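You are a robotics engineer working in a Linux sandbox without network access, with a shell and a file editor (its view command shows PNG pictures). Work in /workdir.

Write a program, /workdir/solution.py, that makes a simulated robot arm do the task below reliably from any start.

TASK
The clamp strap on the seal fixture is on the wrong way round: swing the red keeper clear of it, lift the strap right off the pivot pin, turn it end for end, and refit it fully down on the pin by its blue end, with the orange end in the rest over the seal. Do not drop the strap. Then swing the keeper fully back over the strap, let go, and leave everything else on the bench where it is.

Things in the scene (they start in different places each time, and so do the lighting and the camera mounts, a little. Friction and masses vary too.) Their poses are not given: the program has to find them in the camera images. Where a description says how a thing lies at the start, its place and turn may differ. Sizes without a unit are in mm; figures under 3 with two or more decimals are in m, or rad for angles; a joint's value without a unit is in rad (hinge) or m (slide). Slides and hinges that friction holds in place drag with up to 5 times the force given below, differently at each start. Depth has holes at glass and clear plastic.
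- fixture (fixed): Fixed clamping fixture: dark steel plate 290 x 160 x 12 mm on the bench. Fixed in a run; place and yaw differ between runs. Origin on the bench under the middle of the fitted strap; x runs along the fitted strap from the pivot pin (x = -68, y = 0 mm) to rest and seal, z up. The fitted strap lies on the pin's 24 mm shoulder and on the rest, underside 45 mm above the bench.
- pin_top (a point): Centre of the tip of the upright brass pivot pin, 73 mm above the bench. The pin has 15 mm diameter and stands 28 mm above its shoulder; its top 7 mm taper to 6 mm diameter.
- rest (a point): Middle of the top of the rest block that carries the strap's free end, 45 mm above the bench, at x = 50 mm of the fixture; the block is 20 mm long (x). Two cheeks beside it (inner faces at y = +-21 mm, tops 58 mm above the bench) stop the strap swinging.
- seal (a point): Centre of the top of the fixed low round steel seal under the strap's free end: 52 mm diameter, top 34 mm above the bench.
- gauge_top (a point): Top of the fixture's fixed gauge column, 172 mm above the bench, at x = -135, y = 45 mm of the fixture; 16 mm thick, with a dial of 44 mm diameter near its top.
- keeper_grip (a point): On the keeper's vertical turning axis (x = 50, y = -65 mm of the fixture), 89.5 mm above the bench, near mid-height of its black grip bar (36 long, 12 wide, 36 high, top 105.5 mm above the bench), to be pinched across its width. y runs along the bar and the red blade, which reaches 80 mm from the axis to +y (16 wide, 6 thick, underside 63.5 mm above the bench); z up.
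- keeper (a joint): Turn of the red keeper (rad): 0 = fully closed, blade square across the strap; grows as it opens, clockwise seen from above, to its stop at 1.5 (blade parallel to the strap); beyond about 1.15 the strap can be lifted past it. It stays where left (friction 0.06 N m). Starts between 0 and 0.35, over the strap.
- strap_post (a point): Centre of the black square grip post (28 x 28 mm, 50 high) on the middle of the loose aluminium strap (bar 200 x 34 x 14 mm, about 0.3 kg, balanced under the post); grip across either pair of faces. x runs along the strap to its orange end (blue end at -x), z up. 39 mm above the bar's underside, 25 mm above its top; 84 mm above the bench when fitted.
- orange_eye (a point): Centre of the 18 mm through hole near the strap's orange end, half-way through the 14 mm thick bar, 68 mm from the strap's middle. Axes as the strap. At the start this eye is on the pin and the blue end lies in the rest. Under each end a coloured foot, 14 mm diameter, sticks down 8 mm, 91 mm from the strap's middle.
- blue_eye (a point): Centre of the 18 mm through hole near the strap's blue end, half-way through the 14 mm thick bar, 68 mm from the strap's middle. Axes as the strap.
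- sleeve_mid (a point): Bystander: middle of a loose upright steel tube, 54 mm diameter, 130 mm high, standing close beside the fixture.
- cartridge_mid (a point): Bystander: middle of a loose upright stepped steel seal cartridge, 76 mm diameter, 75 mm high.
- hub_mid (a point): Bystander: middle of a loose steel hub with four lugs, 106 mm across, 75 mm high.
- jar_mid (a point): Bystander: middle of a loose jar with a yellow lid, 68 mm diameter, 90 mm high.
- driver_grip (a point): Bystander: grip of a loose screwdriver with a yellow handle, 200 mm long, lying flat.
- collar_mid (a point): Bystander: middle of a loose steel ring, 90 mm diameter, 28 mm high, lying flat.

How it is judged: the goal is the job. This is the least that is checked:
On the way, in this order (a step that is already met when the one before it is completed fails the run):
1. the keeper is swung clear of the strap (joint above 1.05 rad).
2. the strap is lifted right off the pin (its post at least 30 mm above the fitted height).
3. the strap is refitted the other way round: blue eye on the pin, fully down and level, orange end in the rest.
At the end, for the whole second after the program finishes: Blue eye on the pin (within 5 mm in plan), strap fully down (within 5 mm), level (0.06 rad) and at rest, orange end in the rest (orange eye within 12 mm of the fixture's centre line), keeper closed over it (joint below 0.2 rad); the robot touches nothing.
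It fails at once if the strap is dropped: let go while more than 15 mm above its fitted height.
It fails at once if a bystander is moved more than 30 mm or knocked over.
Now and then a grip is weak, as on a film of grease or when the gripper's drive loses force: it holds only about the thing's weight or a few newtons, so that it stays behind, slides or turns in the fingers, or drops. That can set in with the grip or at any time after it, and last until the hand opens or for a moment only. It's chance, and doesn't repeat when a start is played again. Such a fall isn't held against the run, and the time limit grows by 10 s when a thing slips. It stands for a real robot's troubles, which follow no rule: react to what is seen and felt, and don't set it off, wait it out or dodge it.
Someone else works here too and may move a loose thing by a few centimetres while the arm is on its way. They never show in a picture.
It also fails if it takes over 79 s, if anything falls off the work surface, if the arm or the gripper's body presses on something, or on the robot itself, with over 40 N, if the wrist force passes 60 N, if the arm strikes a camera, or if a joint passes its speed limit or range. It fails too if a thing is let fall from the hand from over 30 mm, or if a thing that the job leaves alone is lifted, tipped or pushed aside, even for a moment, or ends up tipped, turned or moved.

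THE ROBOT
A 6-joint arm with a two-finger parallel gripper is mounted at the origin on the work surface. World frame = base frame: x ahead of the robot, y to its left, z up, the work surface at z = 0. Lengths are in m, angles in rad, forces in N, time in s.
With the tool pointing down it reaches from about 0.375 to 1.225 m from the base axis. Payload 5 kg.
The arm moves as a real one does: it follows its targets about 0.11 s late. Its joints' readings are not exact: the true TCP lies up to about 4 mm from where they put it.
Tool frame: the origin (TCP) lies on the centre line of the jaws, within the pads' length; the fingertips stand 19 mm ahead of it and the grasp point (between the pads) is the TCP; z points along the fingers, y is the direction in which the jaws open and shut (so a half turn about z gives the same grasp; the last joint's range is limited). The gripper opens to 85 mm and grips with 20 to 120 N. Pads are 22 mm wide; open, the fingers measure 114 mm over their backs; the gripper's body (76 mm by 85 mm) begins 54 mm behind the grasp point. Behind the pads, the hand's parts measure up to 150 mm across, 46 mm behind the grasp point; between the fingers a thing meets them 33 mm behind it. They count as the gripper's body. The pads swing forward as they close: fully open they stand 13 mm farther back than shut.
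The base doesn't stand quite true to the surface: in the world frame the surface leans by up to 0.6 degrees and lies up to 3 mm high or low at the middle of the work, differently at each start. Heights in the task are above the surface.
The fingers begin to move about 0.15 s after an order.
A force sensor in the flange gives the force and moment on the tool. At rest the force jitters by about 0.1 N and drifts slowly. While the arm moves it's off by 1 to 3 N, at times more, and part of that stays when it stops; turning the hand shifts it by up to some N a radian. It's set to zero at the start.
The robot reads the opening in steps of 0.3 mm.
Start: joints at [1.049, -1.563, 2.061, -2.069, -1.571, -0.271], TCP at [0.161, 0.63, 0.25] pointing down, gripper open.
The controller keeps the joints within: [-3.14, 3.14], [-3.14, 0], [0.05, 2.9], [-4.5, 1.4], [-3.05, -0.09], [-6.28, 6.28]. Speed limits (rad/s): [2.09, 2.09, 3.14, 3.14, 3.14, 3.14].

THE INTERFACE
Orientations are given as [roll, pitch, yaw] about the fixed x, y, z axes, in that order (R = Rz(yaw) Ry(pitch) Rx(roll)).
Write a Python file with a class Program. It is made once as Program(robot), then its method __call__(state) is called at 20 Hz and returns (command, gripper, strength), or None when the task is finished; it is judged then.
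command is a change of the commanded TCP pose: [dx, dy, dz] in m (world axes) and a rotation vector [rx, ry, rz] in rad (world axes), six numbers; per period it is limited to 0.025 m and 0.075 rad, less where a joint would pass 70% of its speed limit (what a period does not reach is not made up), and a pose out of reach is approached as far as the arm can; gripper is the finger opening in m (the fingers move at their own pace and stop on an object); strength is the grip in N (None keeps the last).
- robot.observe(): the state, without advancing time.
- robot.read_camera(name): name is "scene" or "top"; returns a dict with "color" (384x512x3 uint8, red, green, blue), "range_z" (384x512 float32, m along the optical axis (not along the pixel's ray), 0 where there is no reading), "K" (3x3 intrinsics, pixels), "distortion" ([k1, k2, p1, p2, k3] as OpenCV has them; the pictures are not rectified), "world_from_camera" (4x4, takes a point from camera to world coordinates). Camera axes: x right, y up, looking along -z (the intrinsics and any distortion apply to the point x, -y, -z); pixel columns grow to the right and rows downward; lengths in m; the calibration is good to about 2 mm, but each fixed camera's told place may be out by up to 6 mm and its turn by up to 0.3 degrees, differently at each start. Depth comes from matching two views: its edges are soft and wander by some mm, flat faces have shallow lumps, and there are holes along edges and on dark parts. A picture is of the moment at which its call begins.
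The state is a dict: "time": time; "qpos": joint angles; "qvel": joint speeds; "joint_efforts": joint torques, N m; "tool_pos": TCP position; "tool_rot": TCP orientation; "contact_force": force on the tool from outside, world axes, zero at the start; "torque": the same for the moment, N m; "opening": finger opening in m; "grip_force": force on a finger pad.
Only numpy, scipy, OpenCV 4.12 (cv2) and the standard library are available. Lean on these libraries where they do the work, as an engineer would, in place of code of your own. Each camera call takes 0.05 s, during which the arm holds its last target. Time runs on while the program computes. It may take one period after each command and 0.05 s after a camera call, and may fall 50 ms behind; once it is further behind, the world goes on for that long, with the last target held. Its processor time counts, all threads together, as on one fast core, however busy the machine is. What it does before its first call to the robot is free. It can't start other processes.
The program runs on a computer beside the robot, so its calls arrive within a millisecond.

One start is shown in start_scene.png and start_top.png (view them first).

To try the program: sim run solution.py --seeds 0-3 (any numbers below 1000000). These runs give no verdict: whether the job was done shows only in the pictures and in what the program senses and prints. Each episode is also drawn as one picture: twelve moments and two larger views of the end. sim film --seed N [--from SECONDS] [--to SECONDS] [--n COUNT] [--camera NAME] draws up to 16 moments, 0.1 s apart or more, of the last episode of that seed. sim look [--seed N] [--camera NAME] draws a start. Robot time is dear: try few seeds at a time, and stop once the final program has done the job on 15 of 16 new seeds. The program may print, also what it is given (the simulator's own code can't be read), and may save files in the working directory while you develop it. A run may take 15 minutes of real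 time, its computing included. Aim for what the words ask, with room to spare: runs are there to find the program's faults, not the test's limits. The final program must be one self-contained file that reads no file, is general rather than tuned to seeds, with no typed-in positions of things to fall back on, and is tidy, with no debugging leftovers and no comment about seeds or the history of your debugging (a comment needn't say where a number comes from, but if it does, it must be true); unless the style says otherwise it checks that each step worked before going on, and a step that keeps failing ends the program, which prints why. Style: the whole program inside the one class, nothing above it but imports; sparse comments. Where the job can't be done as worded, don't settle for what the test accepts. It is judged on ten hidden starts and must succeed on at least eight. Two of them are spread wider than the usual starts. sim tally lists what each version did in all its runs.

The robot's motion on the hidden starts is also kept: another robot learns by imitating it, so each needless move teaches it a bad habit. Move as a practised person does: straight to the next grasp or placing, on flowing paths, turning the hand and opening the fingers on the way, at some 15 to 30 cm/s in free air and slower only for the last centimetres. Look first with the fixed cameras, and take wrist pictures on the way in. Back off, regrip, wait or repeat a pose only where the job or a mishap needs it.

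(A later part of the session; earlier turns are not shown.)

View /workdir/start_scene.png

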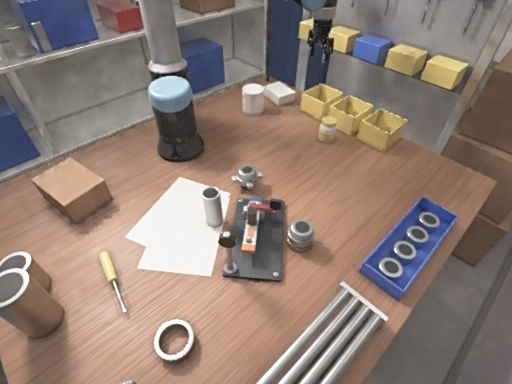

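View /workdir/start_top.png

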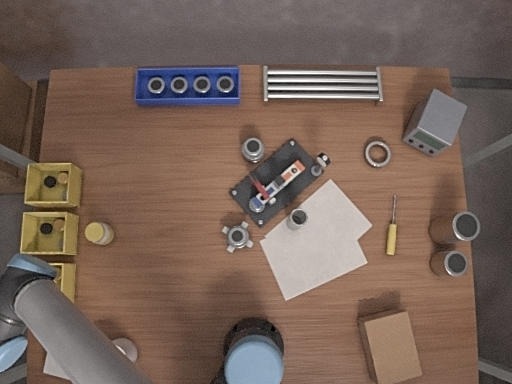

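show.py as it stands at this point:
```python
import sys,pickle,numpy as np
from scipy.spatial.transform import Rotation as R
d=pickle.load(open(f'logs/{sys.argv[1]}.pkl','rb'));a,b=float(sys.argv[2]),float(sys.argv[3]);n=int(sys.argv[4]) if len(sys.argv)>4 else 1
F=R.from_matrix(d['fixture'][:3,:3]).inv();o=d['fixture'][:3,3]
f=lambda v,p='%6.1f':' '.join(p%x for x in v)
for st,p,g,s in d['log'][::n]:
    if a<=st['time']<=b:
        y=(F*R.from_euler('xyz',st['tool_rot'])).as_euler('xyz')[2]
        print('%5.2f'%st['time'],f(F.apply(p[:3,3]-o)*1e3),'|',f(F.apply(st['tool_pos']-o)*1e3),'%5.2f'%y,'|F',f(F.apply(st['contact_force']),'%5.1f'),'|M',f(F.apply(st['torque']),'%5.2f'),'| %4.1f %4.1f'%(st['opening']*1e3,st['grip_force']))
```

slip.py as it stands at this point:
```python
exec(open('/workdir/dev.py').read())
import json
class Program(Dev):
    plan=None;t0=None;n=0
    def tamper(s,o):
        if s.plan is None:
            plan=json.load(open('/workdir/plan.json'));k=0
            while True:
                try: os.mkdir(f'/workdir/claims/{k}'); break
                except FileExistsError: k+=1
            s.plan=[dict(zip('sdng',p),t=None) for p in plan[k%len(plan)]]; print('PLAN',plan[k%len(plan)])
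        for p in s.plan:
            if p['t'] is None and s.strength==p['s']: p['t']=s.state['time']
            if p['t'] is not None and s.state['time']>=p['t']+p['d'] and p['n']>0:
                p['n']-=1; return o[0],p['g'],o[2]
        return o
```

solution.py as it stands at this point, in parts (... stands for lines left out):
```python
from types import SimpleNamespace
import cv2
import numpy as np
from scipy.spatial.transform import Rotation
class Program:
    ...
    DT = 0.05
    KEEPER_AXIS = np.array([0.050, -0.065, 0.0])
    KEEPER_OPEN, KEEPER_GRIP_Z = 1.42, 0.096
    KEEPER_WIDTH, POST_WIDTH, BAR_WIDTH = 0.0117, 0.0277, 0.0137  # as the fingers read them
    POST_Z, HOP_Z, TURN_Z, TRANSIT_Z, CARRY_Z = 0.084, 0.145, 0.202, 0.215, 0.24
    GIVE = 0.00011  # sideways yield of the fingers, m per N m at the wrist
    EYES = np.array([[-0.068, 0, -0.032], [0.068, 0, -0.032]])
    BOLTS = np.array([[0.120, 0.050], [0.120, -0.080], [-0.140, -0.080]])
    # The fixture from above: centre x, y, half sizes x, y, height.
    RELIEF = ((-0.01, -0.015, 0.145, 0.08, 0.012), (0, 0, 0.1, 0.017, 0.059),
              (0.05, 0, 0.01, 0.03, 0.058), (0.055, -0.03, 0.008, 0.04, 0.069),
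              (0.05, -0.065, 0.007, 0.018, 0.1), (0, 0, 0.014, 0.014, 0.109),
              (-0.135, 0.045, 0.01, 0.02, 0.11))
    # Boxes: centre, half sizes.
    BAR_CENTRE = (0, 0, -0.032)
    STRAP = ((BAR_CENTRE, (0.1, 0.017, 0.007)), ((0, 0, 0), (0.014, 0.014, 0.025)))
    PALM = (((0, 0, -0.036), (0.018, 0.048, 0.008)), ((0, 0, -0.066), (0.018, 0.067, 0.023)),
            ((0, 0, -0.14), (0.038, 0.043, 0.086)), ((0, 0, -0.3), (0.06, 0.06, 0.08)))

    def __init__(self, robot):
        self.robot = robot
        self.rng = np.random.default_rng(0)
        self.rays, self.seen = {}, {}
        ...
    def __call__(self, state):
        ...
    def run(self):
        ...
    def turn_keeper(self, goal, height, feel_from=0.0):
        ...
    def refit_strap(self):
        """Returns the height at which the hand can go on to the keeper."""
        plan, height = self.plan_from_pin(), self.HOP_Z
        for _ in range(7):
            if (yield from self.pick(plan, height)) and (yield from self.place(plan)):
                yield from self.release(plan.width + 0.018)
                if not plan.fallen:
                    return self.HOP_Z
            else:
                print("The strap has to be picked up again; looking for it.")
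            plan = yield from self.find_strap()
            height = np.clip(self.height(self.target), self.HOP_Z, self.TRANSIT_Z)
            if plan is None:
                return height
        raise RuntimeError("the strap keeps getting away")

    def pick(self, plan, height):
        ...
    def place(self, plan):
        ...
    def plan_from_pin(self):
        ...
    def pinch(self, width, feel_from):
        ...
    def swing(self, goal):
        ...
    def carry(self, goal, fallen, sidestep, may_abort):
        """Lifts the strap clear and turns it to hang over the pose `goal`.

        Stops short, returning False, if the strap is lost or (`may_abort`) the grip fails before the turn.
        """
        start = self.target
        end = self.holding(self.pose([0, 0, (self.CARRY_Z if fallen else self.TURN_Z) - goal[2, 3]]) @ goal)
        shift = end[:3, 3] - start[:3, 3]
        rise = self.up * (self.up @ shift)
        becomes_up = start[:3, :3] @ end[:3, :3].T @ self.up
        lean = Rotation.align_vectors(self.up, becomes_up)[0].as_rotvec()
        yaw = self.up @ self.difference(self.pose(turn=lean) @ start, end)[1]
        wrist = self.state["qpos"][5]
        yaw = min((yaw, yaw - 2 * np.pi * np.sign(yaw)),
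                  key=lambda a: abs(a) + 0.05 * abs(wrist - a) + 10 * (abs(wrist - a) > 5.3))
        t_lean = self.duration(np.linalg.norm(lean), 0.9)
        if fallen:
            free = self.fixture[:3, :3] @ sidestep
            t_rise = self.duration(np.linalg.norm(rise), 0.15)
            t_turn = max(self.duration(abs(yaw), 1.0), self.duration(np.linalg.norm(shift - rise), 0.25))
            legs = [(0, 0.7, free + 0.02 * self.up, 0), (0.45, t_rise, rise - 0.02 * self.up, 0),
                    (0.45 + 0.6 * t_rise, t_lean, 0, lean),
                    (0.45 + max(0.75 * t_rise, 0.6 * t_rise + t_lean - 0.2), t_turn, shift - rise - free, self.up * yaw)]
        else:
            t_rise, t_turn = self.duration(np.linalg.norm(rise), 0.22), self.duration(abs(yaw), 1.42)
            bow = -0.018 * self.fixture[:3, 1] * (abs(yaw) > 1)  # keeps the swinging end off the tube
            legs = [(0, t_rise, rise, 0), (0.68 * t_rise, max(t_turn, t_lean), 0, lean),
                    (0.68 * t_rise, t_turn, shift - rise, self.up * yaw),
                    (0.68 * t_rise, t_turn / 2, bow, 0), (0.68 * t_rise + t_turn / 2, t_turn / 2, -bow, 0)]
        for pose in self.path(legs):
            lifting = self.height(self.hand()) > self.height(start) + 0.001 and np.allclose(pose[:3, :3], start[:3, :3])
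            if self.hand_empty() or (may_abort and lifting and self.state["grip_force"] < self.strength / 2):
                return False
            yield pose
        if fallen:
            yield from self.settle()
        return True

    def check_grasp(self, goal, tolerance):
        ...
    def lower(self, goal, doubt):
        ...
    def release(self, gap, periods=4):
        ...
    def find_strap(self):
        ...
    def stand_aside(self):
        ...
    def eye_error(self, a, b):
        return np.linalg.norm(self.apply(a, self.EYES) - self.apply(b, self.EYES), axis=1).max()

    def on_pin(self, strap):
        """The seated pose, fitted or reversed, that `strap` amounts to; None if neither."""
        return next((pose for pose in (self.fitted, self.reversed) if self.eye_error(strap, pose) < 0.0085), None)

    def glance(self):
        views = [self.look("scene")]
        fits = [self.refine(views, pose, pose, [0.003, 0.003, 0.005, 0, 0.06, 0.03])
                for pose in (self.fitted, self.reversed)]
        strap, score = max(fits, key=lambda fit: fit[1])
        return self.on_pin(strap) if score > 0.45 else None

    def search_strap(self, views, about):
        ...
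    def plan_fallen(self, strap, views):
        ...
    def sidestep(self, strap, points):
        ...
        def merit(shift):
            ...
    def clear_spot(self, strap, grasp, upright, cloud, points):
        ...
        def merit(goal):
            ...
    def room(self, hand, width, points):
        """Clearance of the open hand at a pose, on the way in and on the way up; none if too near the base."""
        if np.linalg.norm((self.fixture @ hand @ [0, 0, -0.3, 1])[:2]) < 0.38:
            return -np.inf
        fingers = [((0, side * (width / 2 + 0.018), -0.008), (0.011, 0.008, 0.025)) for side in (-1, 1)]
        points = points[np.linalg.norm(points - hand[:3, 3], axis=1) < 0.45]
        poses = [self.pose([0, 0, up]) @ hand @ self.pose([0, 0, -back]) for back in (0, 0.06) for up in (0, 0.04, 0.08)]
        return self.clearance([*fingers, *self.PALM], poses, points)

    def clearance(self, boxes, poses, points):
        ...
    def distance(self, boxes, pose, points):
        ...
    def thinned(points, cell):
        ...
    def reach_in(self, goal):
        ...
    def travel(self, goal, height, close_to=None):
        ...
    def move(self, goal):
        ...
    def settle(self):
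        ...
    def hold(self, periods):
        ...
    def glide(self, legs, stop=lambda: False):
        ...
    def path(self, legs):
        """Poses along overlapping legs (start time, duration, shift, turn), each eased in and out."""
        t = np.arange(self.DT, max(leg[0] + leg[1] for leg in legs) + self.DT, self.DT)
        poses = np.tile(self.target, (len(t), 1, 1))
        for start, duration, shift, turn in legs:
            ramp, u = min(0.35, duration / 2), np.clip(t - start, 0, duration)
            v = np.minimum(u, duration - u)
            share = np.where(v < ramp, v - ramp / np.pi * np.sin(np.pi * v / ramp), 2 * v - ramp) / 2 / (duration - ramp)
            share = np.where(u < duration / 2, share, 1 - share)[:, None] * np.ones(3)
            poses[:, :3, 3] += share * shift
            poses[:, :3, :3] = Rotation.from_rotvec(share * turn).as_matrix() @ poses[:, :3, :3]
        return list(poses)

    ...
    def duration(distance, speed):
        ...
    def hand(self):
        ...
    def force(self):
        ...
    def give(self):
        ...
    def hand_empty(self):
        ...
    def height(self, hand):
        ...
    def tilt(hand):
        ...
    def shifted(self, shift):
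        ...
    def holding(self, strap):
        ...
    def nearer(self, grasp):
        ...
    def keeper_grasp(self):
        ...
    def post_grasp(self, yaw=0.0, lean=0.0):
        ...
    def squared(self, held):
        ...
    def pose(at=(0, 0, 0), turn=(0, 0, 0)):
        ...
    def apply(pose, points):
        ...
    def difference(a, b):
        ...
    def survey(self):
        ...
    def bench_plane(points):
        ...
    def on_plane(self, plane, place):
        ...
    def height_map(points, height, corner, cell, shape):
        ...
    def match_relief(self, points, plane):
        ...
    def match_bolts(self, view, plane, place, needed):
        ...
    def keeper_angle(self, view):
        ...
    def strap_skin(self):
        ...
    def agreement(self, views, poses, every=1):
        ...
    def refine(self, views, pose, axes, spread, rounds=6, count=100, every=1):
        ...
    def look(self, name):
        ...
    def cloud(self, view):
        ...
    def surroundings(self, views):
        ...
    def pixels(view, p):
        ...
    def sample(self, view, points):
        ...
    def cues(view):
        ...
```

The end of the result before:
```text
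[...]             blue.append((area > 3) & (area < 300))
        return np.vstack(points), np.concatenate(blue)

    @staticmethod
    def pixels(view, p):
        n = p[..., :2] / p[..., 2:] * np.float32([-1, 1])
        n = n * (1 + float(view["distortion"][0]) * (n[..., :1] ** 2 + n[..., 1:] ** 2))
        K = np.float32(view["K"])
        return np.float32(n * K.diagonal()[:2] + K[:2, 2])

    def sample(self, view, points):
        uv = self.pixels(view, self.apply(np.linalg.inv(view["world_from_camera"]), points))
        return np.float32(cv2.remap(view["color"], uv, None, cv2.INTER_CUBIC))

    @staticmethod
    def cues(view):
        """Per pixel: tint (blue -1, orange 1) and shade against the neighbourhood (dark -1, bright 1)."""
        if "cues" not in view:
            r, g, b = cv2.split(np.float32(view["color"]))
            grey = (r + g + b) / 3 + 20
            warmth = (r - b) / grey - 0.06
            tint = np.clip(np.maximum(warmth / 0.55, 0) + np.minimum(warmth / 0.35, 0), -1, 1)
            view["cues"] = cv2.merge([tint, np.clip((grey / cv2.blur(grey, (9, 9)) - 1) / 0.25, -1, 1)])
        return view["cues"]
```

```bash
cd /workdir; python3 - <<'E'
s=open('solution.py').read()
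def sub(a,b):
    global s
    assert s.count(a)==1,(a,s.count(a));s=s.replace(a,b)
sub('''                yield from self.release(plan.width + 0.018)
                if not plan.fallen:
                    return self.HOP_Z
''','''                yield from self.release(plan.width + 0.018, 2)
                if not plan.fallen and self.glance() is self.fitted:
                    yield self.target
                    return self.HOP_Z
''')
sub('''            legs = [(0, 0.7, free + 0.02 * self.up, 0), (0.45, t_rise, rise - 0.02 * self.up, 0),
                    (0.45 + 0.6 * t_rise, t_lean, 0, lean),
                    (0.45 + max(0.75 * t_rise, 0.6 * t_rise + t_lean - 0.2), t_turn, shift - rise - free, self.up * yaw)]
''','''            t_clear = 0.45 + 0.6 * t_rise
            legs = [(0, 0.7, free + 0.02 * self.up, 0), (0.45, t_rise, rise - 0.02 * self.up, 0),
                    (t_clear, t_lean, 0, lean),
                    (t_clear + max(0.15 * t_rise, t_lean - 0.2), t_turn, shift - rise - free, self.up * yaw)]
''')
sub('''        poses = [self.pose([0, 0, up]) @ hand @ self.pose([0, 0, -back]) for back in (0, 0.06) for up in (0, 0.04, 0.08)]
''','''        poses = [self.pose([0, 0, up]) @ hand @ self.pose([0, 0, -back])
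                 for back in (0, 0.06) for up in (0, 0.04, 0.08)]
''')
sub('''            share = np.where(v < ramp, v - ramp / np.pi * np.sin(np.pi * v / ramp), 2 * v - ramp) / 2 / (duration - ramp)
''','''            share = np.where(v < ramp, v - ramp / np.pi * np.sin(np.pi * v / ramp), 2 * v - ramp)
            share /= 2 * (duration - ramp)
''')
sub('''    # Boxes: centre, half sizes.
    BAR_CENTRE = (0, 0, -0.032)
''','''    BAR_CENTRE = (0, 0, -0.032)
    # Boxes: centre, half sizes.
''')
sub('''    def glance(self):
''','''    def glance(self):
        """The seated pose in which the scene camera sees the strap; None if it is not on the pin."""
''')
open('solution.py','w').write(s)
E
python3 show.py 35244_9449 7.3 8.8 2
cat >> dev.py <<'E'
_r=Dev.refine
def refine(s,v,p,a,sp,*k,**kw):
    o=_r(s,v,p,a,sp,*k,**kw)
    if len(v)==1: print('  %.2f fit score %.2f err %.1f'%(s.state['time'],o[1],1e3*s.eye_error(o[0],p)))
    return o
Dev.refine=refine
E
rm -rf claims/*; echo '[[[32,0.0,10,0.028]],[[32,0.15,2,0.0283]]]' > plan.json
sim run slip.py --seeds 22-23
```

```text
 7.31   -0.0    0.0   89.0 |    0.1    0.2   91.2  3.14 |F   3.5  -3.8  -0.4 |M -0.11 -0.08  0.17 | 47.6  0.0
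 7.41   -0.0    0.0   89.0 |    0.1    0.2   89.3  3.14 |F   2.9  -4.3  -0.1 |M -0.12 -0.07  0.17 | 41.9  0.0
 7.51   -0.0    0.0   89.2 |    0.0    0.1   89.0  3.14 |F   4.4  -0.5   8.0 |M  1.01 -0.39  0.25 | 27.7 24.0
 7.61   -0.0    0.0   93.6 |   -0.0    0.0   89.2  3.14 |F   2.6  -4.1  -2.5 |M -0.19 -0.05  0.17 | 27.7 32.6
 7.71   -0.0    0.0  106.9 |    0.3    0.4   91.1  3.14 |F   3.6  -4.3  -4.9 |M -0.08 -0.11  0.17 | 27.7 32.6
 7.81   -0.0    0.0  127.5 |    0.4    0.5   99.7  3.14 |F   3.9  -3.5  -4.5 |M -0.08 -0.11  0.17 | 27.7 32.6
 7.91   -0.0    0.0  149.5 |    0.3    0.4  116.4  3.14 |F   2.7  -4.8  -5.1 |M -0.08 -0.10  0.17 | 27.7 32.6
 8.01   -0.0    0.0  171.5 |    0.1    0.2  137.3  3.14 |F   2.6  -4.5  -2.2 |M -0.10 -0.08  0.17 | 27.7 32.6
 8.11   -0.0    0.0  191.4 |    0.0    0.1  159.2 -3.14 |F   3.7  -3.1  -3.5 |M -0.09 -0.10  0.17 | 27.7 32.6
 8.21   -0.0   -0.3  203.5 |   -0.0   -0.0  180.2 -3.14 |F   3.3  -3.4  -2.1 |M -0.10 -0.11  0.17 | 27.7 32.6
 8.31   -0.0   -1.5  206.9 |   -0.1   -0.3  196.4 -3.13 |F   2.5  -4.0  -0.6 |M -0.10 -0.10  0.17 | 27.7 32.5
 8.41   -0.0   -3.3  207.0 |   -0.1   -1.0  204.4 -3.07 |F   2.9  -3.4  -3.1 |M -0.06 -0.10  0.15 | 27.7 32.5
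 8.51   -0.0   -5.2  207.0 |    0.1   -2.3  206.5 -2.96 |F   3.1  -3.2  -4.3 |M -0.05 -0.10  0.14 | 27.7 32.5
 8.61   -0.0   -7.2  207.0 |    0.1   -4.0  206.7 -2.83 |F   4.6  -2.3  -3.6 |M -0.07 -0.11  0.15 | 27.7 32.5
 8.71   -0.0   -9.1  207.0 |    0.2   -5.9  206.7 -2.69 |F   4.1  -2.2  -3.1 |M -0.07 -0.11  0.14 | 27.7 32.5
seed 22: ran (21.2 s, 0.25 s of it while the program computed)
  peaks (forces smoothed over 0.04 s; joint_speed as a share of its limit): {'wrist_N': 24.6, 'joint_speed': 0.46}
  printed:
    tag 35244_9538
    PLAN [[32, 0.15, 2, 0.0283]]
    The grip has gone weak; putting the strap back on the pin.
    The strap has to be picked up again; looking for it.
      9.45 fit score 0.52 err 2.3
      9.45 fit score 0.87 err 2.0
      13.85 fit score 0.53 err 3.2
      15.75 fit score 0.66 err 6.0
      15.75 fit score 0.36 err 2.2
    Done: strap refitted, keeper closed.
seed 23: ran (22.17 s, 0.23 s of it while the program computed)
  peaks (forces smoothed over 0.04 s; joint_speed as a share of its limit): {'wrist_N': 21.15, 'joint_speed': 0.45}
  printed:
    tag 22751_9538
    PLAN [[32, 0.0, 10, 0.028]]
    The grip has gone weak; putting the strap back on the pin.
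    The strap has to be picked up again; looking for it.
      10.53 fit score 0.52 err 2.9
      10.53 fit score 0.96 err 2.4
      14.78 fit score 0.73 err 1.2
      16.73 fit score 0.90 err 3.3
      16.73 fit score 0.47 err 3.3
    Done: strap refitted, keeper closed.
seed 22 drawn, picture: /workdir/pics/film_50_22.png
seed 23 drawn, picture: /workdir/pics/film_50_23.png
2 run
```

```bash
cd /workdir; md5sum solution.py; sim run solution.py --seeds 100-107 | tee r1.txt | grep -v -e drawn -e printed
cat > ends.py <<'E'
import sys,re,cv2,numpy as np
ims=[]
for f in re.findall(r'picture: (\S+)',open(sys.argv[1]).read()):
    im=cv2.imread(f);e=im[675:,600:];g=e.astype(int)
    c=cv2.resize(e[120:400,170:480],None,fx=1.6,fy=1.6,interpolation=cv2.INTER_CUBIC);cv2.putText(c,f.split('_')[-1],(5,20),0,.6,(0,255,0),2);ims.append(c)
while len(ims)%4: ims.append(ims[0]*0)
cv2.imwrite('z.png',np.vstack([np.hstack(ims[i:i+4]) for i in range(0,len(ims),4)]))
E
python3 ends.py r1.txt
```

View /workdir/z.png

```text
d25cd53e1480e50e15a9c62a72150ade  solution.py
seed 100: ran (18.32 s, 0.17 s of it while the program computed)
  peaks (forces smoothed over 0.04 s; joint_speed as a share of its limit): {'wrist_N': 31.36, 'joint_speed': 0.45}
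    Done: strap refitted, keeper closed.
seed 101: ran (17.79 s, 0.19 s of it while the program computed)
  peaks (forces smoothed over 0.04 s; joint_speed as a share of its limit): {'wrist_N': 22.71, 'joint_speed': 0.46}
    Done: strap refitted, keeper closed.
seed 102: ran (18.03 s, 0.18 s of it while the program computed)
  peaks (forces smoothed over 0.04 s; joint_speed as a share of its limit): {'wrist_N': 23.9, 'joint_speed': 0.45}
    Done: strap refitted, keeper closed.
seed 103: ran (17.59 s, 0.19 s of it while the program computed)
  peaks (forces smoothed over 0.04 s; joint_speed as a share of its limit): {'wrist_N': 8.53, 'joint_speed': 0.46}
    Done: strap refitted, keeper closed.
seed 104: ran (18.07 s, 0.17 s of it while the program computed)
  peaks (forces smoothed over 0.04 s; joint_speed as a share of its limit): {'wrist_N': 15.69, 'joint_speed': 0.45}
    Done: strap refitted, keeper closed.
seed 105: ran (17.61 s, 0.16 s of it while the program computed)
  peaks (forces smoothed over 0.04 s; joint_speed as a share of its limit): {'wrist_N': 10.55, 'joint_speed': 0.45}
    Done: strap refitted, keeper closed.
seed 106: ran (18.37 s, 0.17 s of it while the program computed)
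  peaks (forces smoothed over 0.04 s; joint_speed as a share of its limit): {'wrist_N': 24.12, 'joint_speed': 0.45}
    Done: strap refitted, keeper closed.
seed 107: ran (18.04 s, 0.19 s of it while the program computed)
  peaks (forces smoothed over 0.04 s; joint_speed as a share of its limit): {'wrist_N': 34.41, 'joint_speed': 0.46}
    Done: strap refitted, keeper closed.
8 run
```

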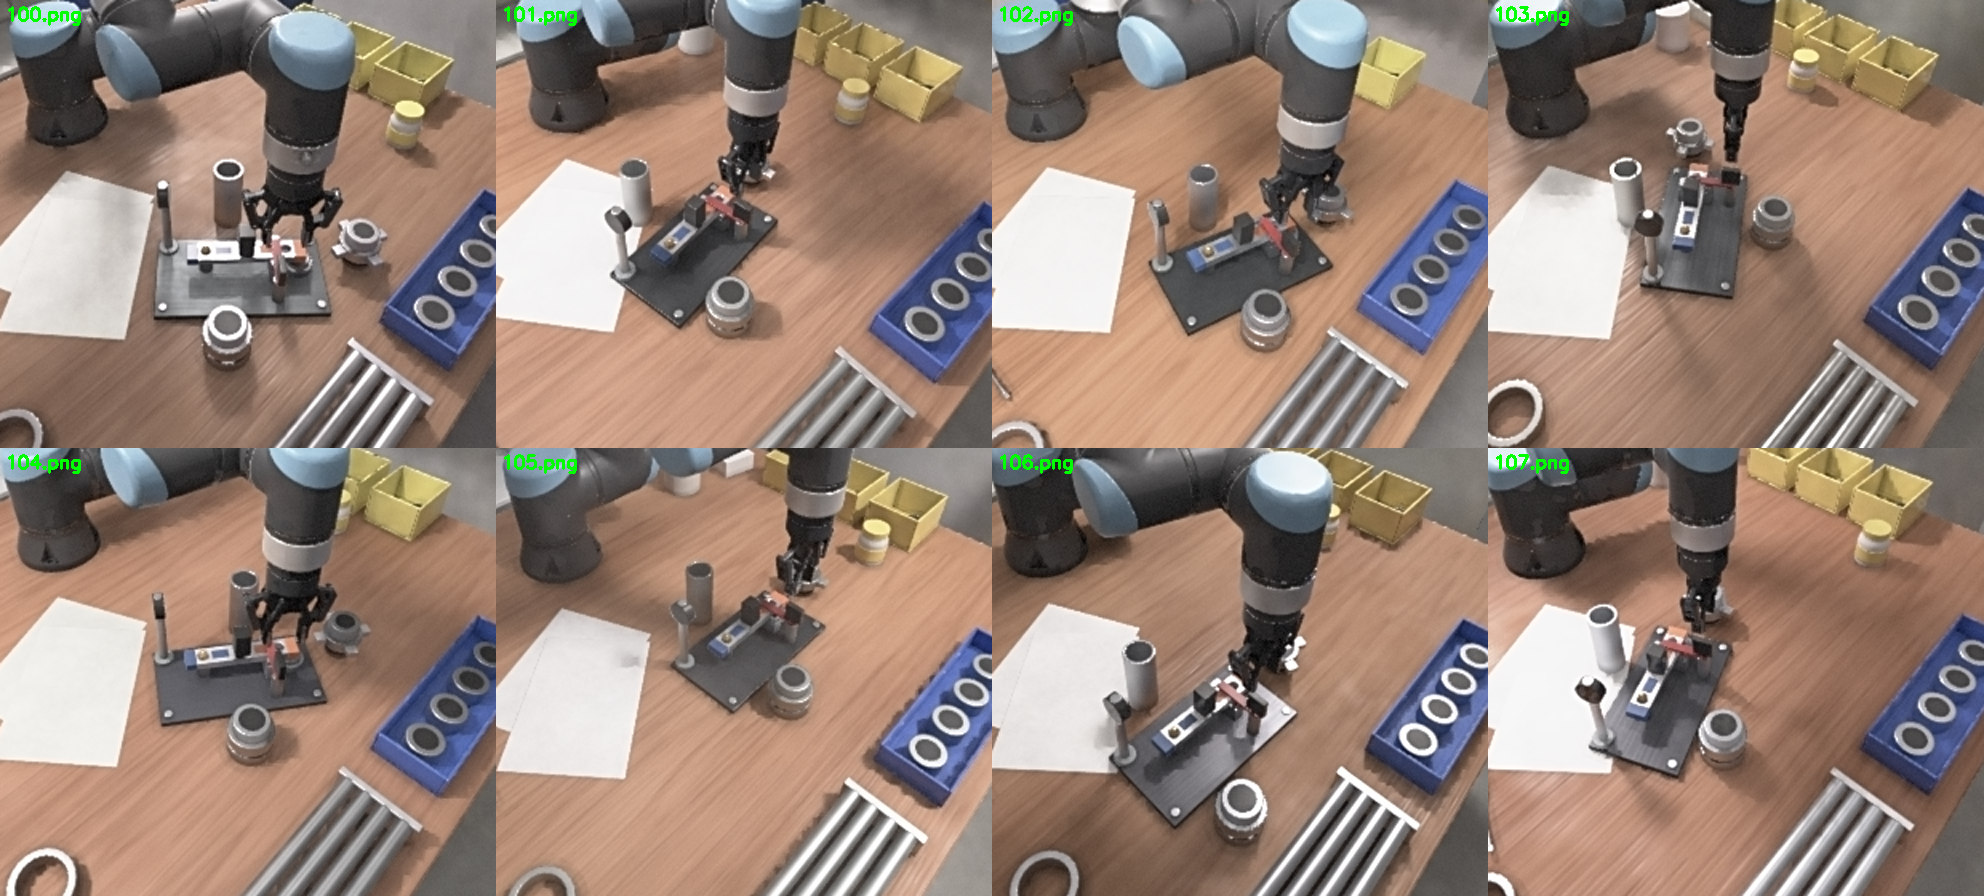

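```bash
cd /workdir; sim run solution.py --seeds 108-115 | tee r2.txt | grep -v -e drawn -e printed; python3 ends.py r2.txt
```

View /workdir/z.png

```text
seed 108: ran (18.17 s, 0.17 s of it while the program computed)
  peaks (forces smoothed over 0.04 s; joint_speed as a share of its limit): {'wrist_N': 16.92, 'joint_speed': 0.45}
    Done: strap refitted, keeper closed.
seed 109: ran (17.92 s, 0.17 s of it while the program computed)
  peaks (forces smoothed over 0.04 s; joint_speed as a share of its limit): {'wrist_N': 19.0, 'joint_speed': 0.45}
    Done: strap refitted, keeper closed.
seed 110: ran (17.71 s, 0.16 s of it while the program computed)
  peaks (forces smoothed over 0.04 s; joint_speed as a share of its limit): {'wrist_N': 15.79, 'joint_speed': 0.45}
    Done: strap refitted, keeper closed.
seed 111: ran (17.92 s, 0.17 s of it while the program computed)
  peaks (forces smoothed over 0.04 s; joint_speed as a share of its limit): {'wrist_N': 34.05, 'joint_speed': 0.46}
    Done: strap refitted, keeper closed.
seed 112: ran (18.2 s, 0.15 s of it while the program computed)
  peaks (forces smoothed over 0.04 s; joint_speed as a share of its limit): {'wrist_N': 32.36, 'joint_speed': 0.46}
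    Done: strap refitted, keeper closed.
seed 113: ran (18.42 s, 0.17 s of it while the program computed)
  peaks (forces smoothed over 0.04 s; joint_speed as a share of its limit): {'wrist_N': 29.89, 'joint_speed': 0.46}
    Done: strap refitted, keeper closed.
seed 114: ran (18.25 s, 0.15 s of it while the program computed)
  peaks (forces smoothed over 0.04 s; joint_speed as a share of its limit): {'wrist_N': 24.71, 'joint_speed': 0.46}
    Done: strap refitted, keeper closed.
seed 115: ran (17.76 s, 0.21 s of it while the program computed)
  peaks (forces smoothed over 0.04 s; joint_speed as a share of its limit): {'wrist_N': 29.84, 'joint_speed': 0.46}
    Done: strap refitted, keeper closed.
8 run
```

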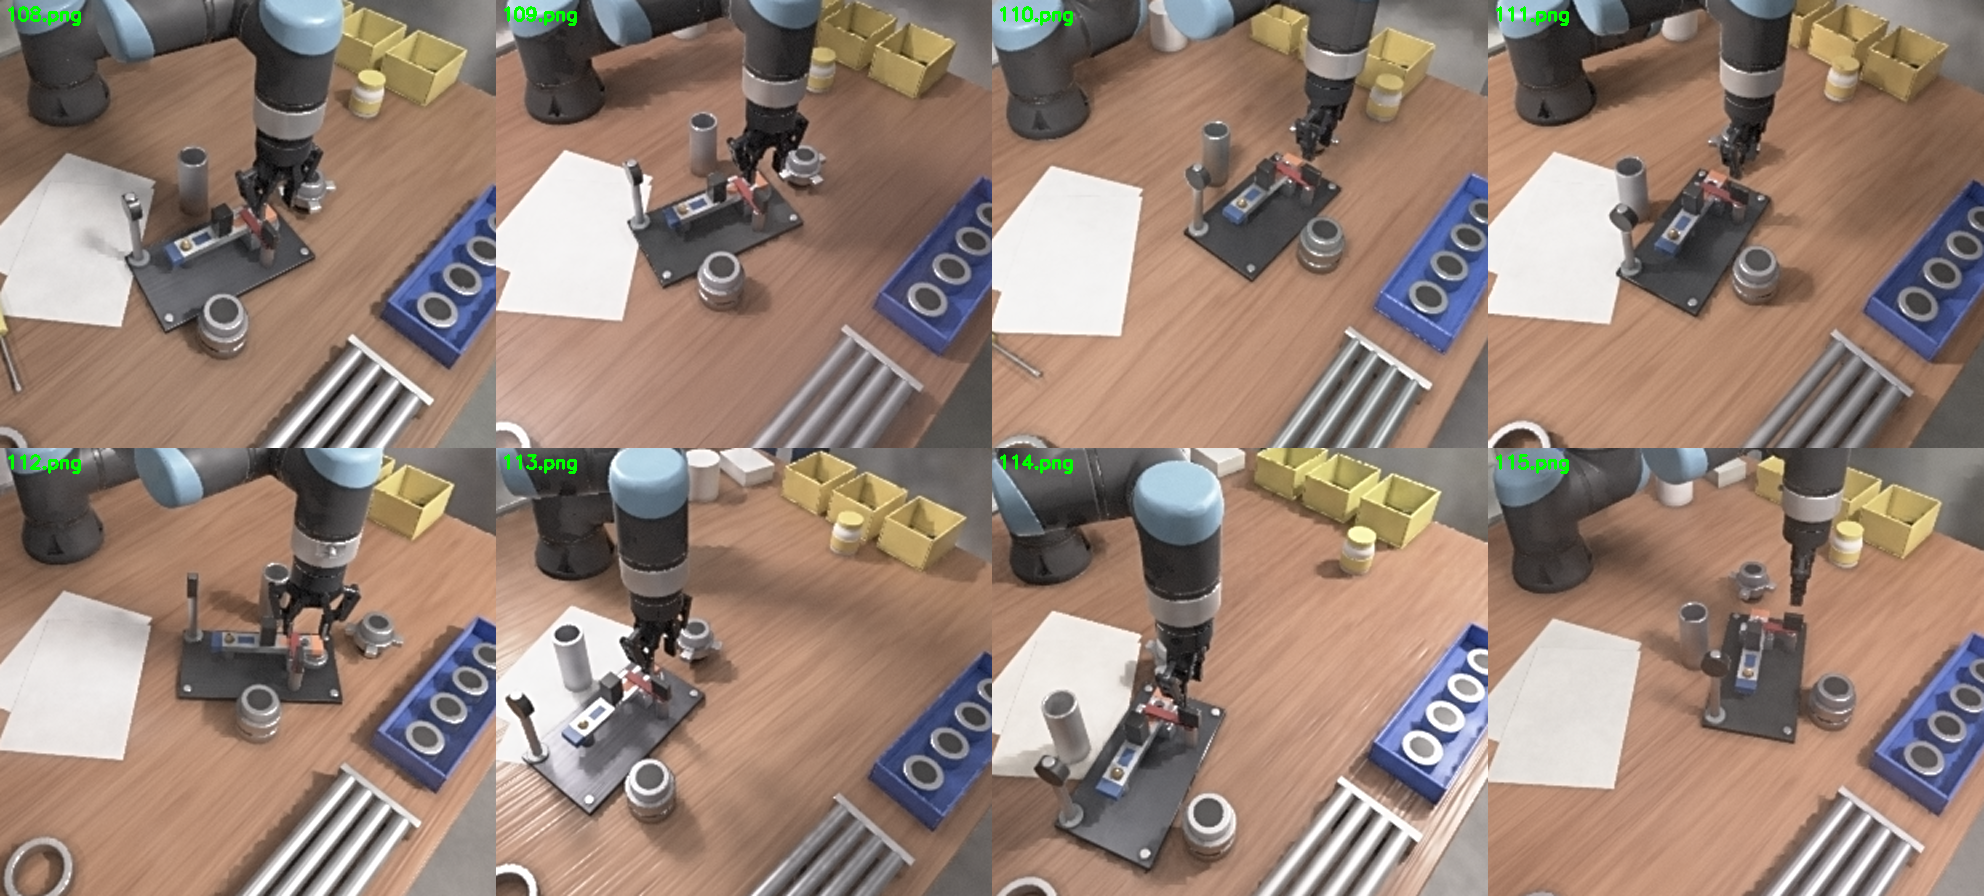

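```bash
cd /workdir; md5sum solution.py; grep -n -i -E "seed|note|debug|open\(|pickle" solution.py; grep -n "#" solution.py; wc -l solution.py; sim tally | tail -25; mkdir -p dev_files; mv data logs claims plan.json r1.txt r2.txt z.png all_*.png poses.pkl dev_files/; for f in *.py; do [ $f != solution.py ] && mv $f dev_files/; done; rm -rf __pycache__; ls
```

```text
d25cd53e1480e50e15a9c62a72150ade  solution.py
17:    KEEPER_WIDTH, POST_WIDTH, BAR_WIDTH = 0.0117, 0.0277, 0.0137  # as the fingers read them
19:    GIVE = 0.00011  # sideways yield of the fingers, m per N m at the wrist
22:    # The fixture from above: centre x, y, half sizes x, y, height.
28:    # Boxes: centre, half sizes.
60:    # The job. Each step is a generator that yields one target pose per period.
142:    # Contact moves
161:                self.strength = 50.0  # squares up a thing that is held askew
184:            # A bar that lags behind the hand prises the fingers apart.
228:            bow = -0.018 * self.fixture[:3, 1] * (abs(yaw) > 1)  # keeps the swinging end off the tube
287:    # Recovery after a slip
363:            # Flat on its side: the roll is hard to see, but the post can only rest on the same surface.
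467:    # Free moves
540:    # The hand and what it feels
604:    # Finding the fixture
621:        self.surveyed[2, 3] *= 0.6  # the bench is known to lie near z = 0
711:    # Seeing the strap
745:            behind = (depth + p[..., 2] - 0.0025) / 0.007  # soft edges make the narrow bar read a little far
767:    # Cameras
811 solution.py
version 1, probe.py: 1 runs, on seeds 0; peak wrist force 0 N, highest fall 0 mm, largest shift of a thing to be left alone 0 mm
version 2, probe.py: 11 runs, on seeds 1-11; peak wrist force 0 N, highest fall 0 mm, largest shift of a thing to be left alone 0 mm
version 3, dev.py: 2 runs, on seeds 0-1; peak wrist force 24 N, highest fall 6 mm, largest shift of a thing to be left alone 0 mm
version 4, exp1.py: 1 runs, on seeds 0; peak wrist force 48 N, highest fall 0 mm, largest shift of a thing to be left alone 0 mm
version 5, dev.py: 4 runs, on seeds 2-5; peak wrist force 26 N, highest fall 0 mm, largest shift of a thing to be left alone 0 mm
version 6, dev.py: 4 runs, on seeds 6-9; peak wrist force 21 N, highest fall 0 mm, largest shift of a thing to be left alone 0 mm
version 7, slip.py: 8 runs, on seeds 0-3,10-13; peak wrist force 47 N, highest fall 72 mm, largest shift of a thing to be left alone 14 mm
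version 8, slip.py: 19 runs, on seeds 14-23; peak wrist force 46 N, highest fall 106 mm, largest shift of a thing to be left alone 10 mm
version 9, solution.py as it stands: 16 runs, on seeds 100-115; peak wrist force 34 N, highest fall 0 mm, largest shift of a thing to be left alone 0 mm
dev_files
pics
solution.py
start_scene.png
start_top.png
```

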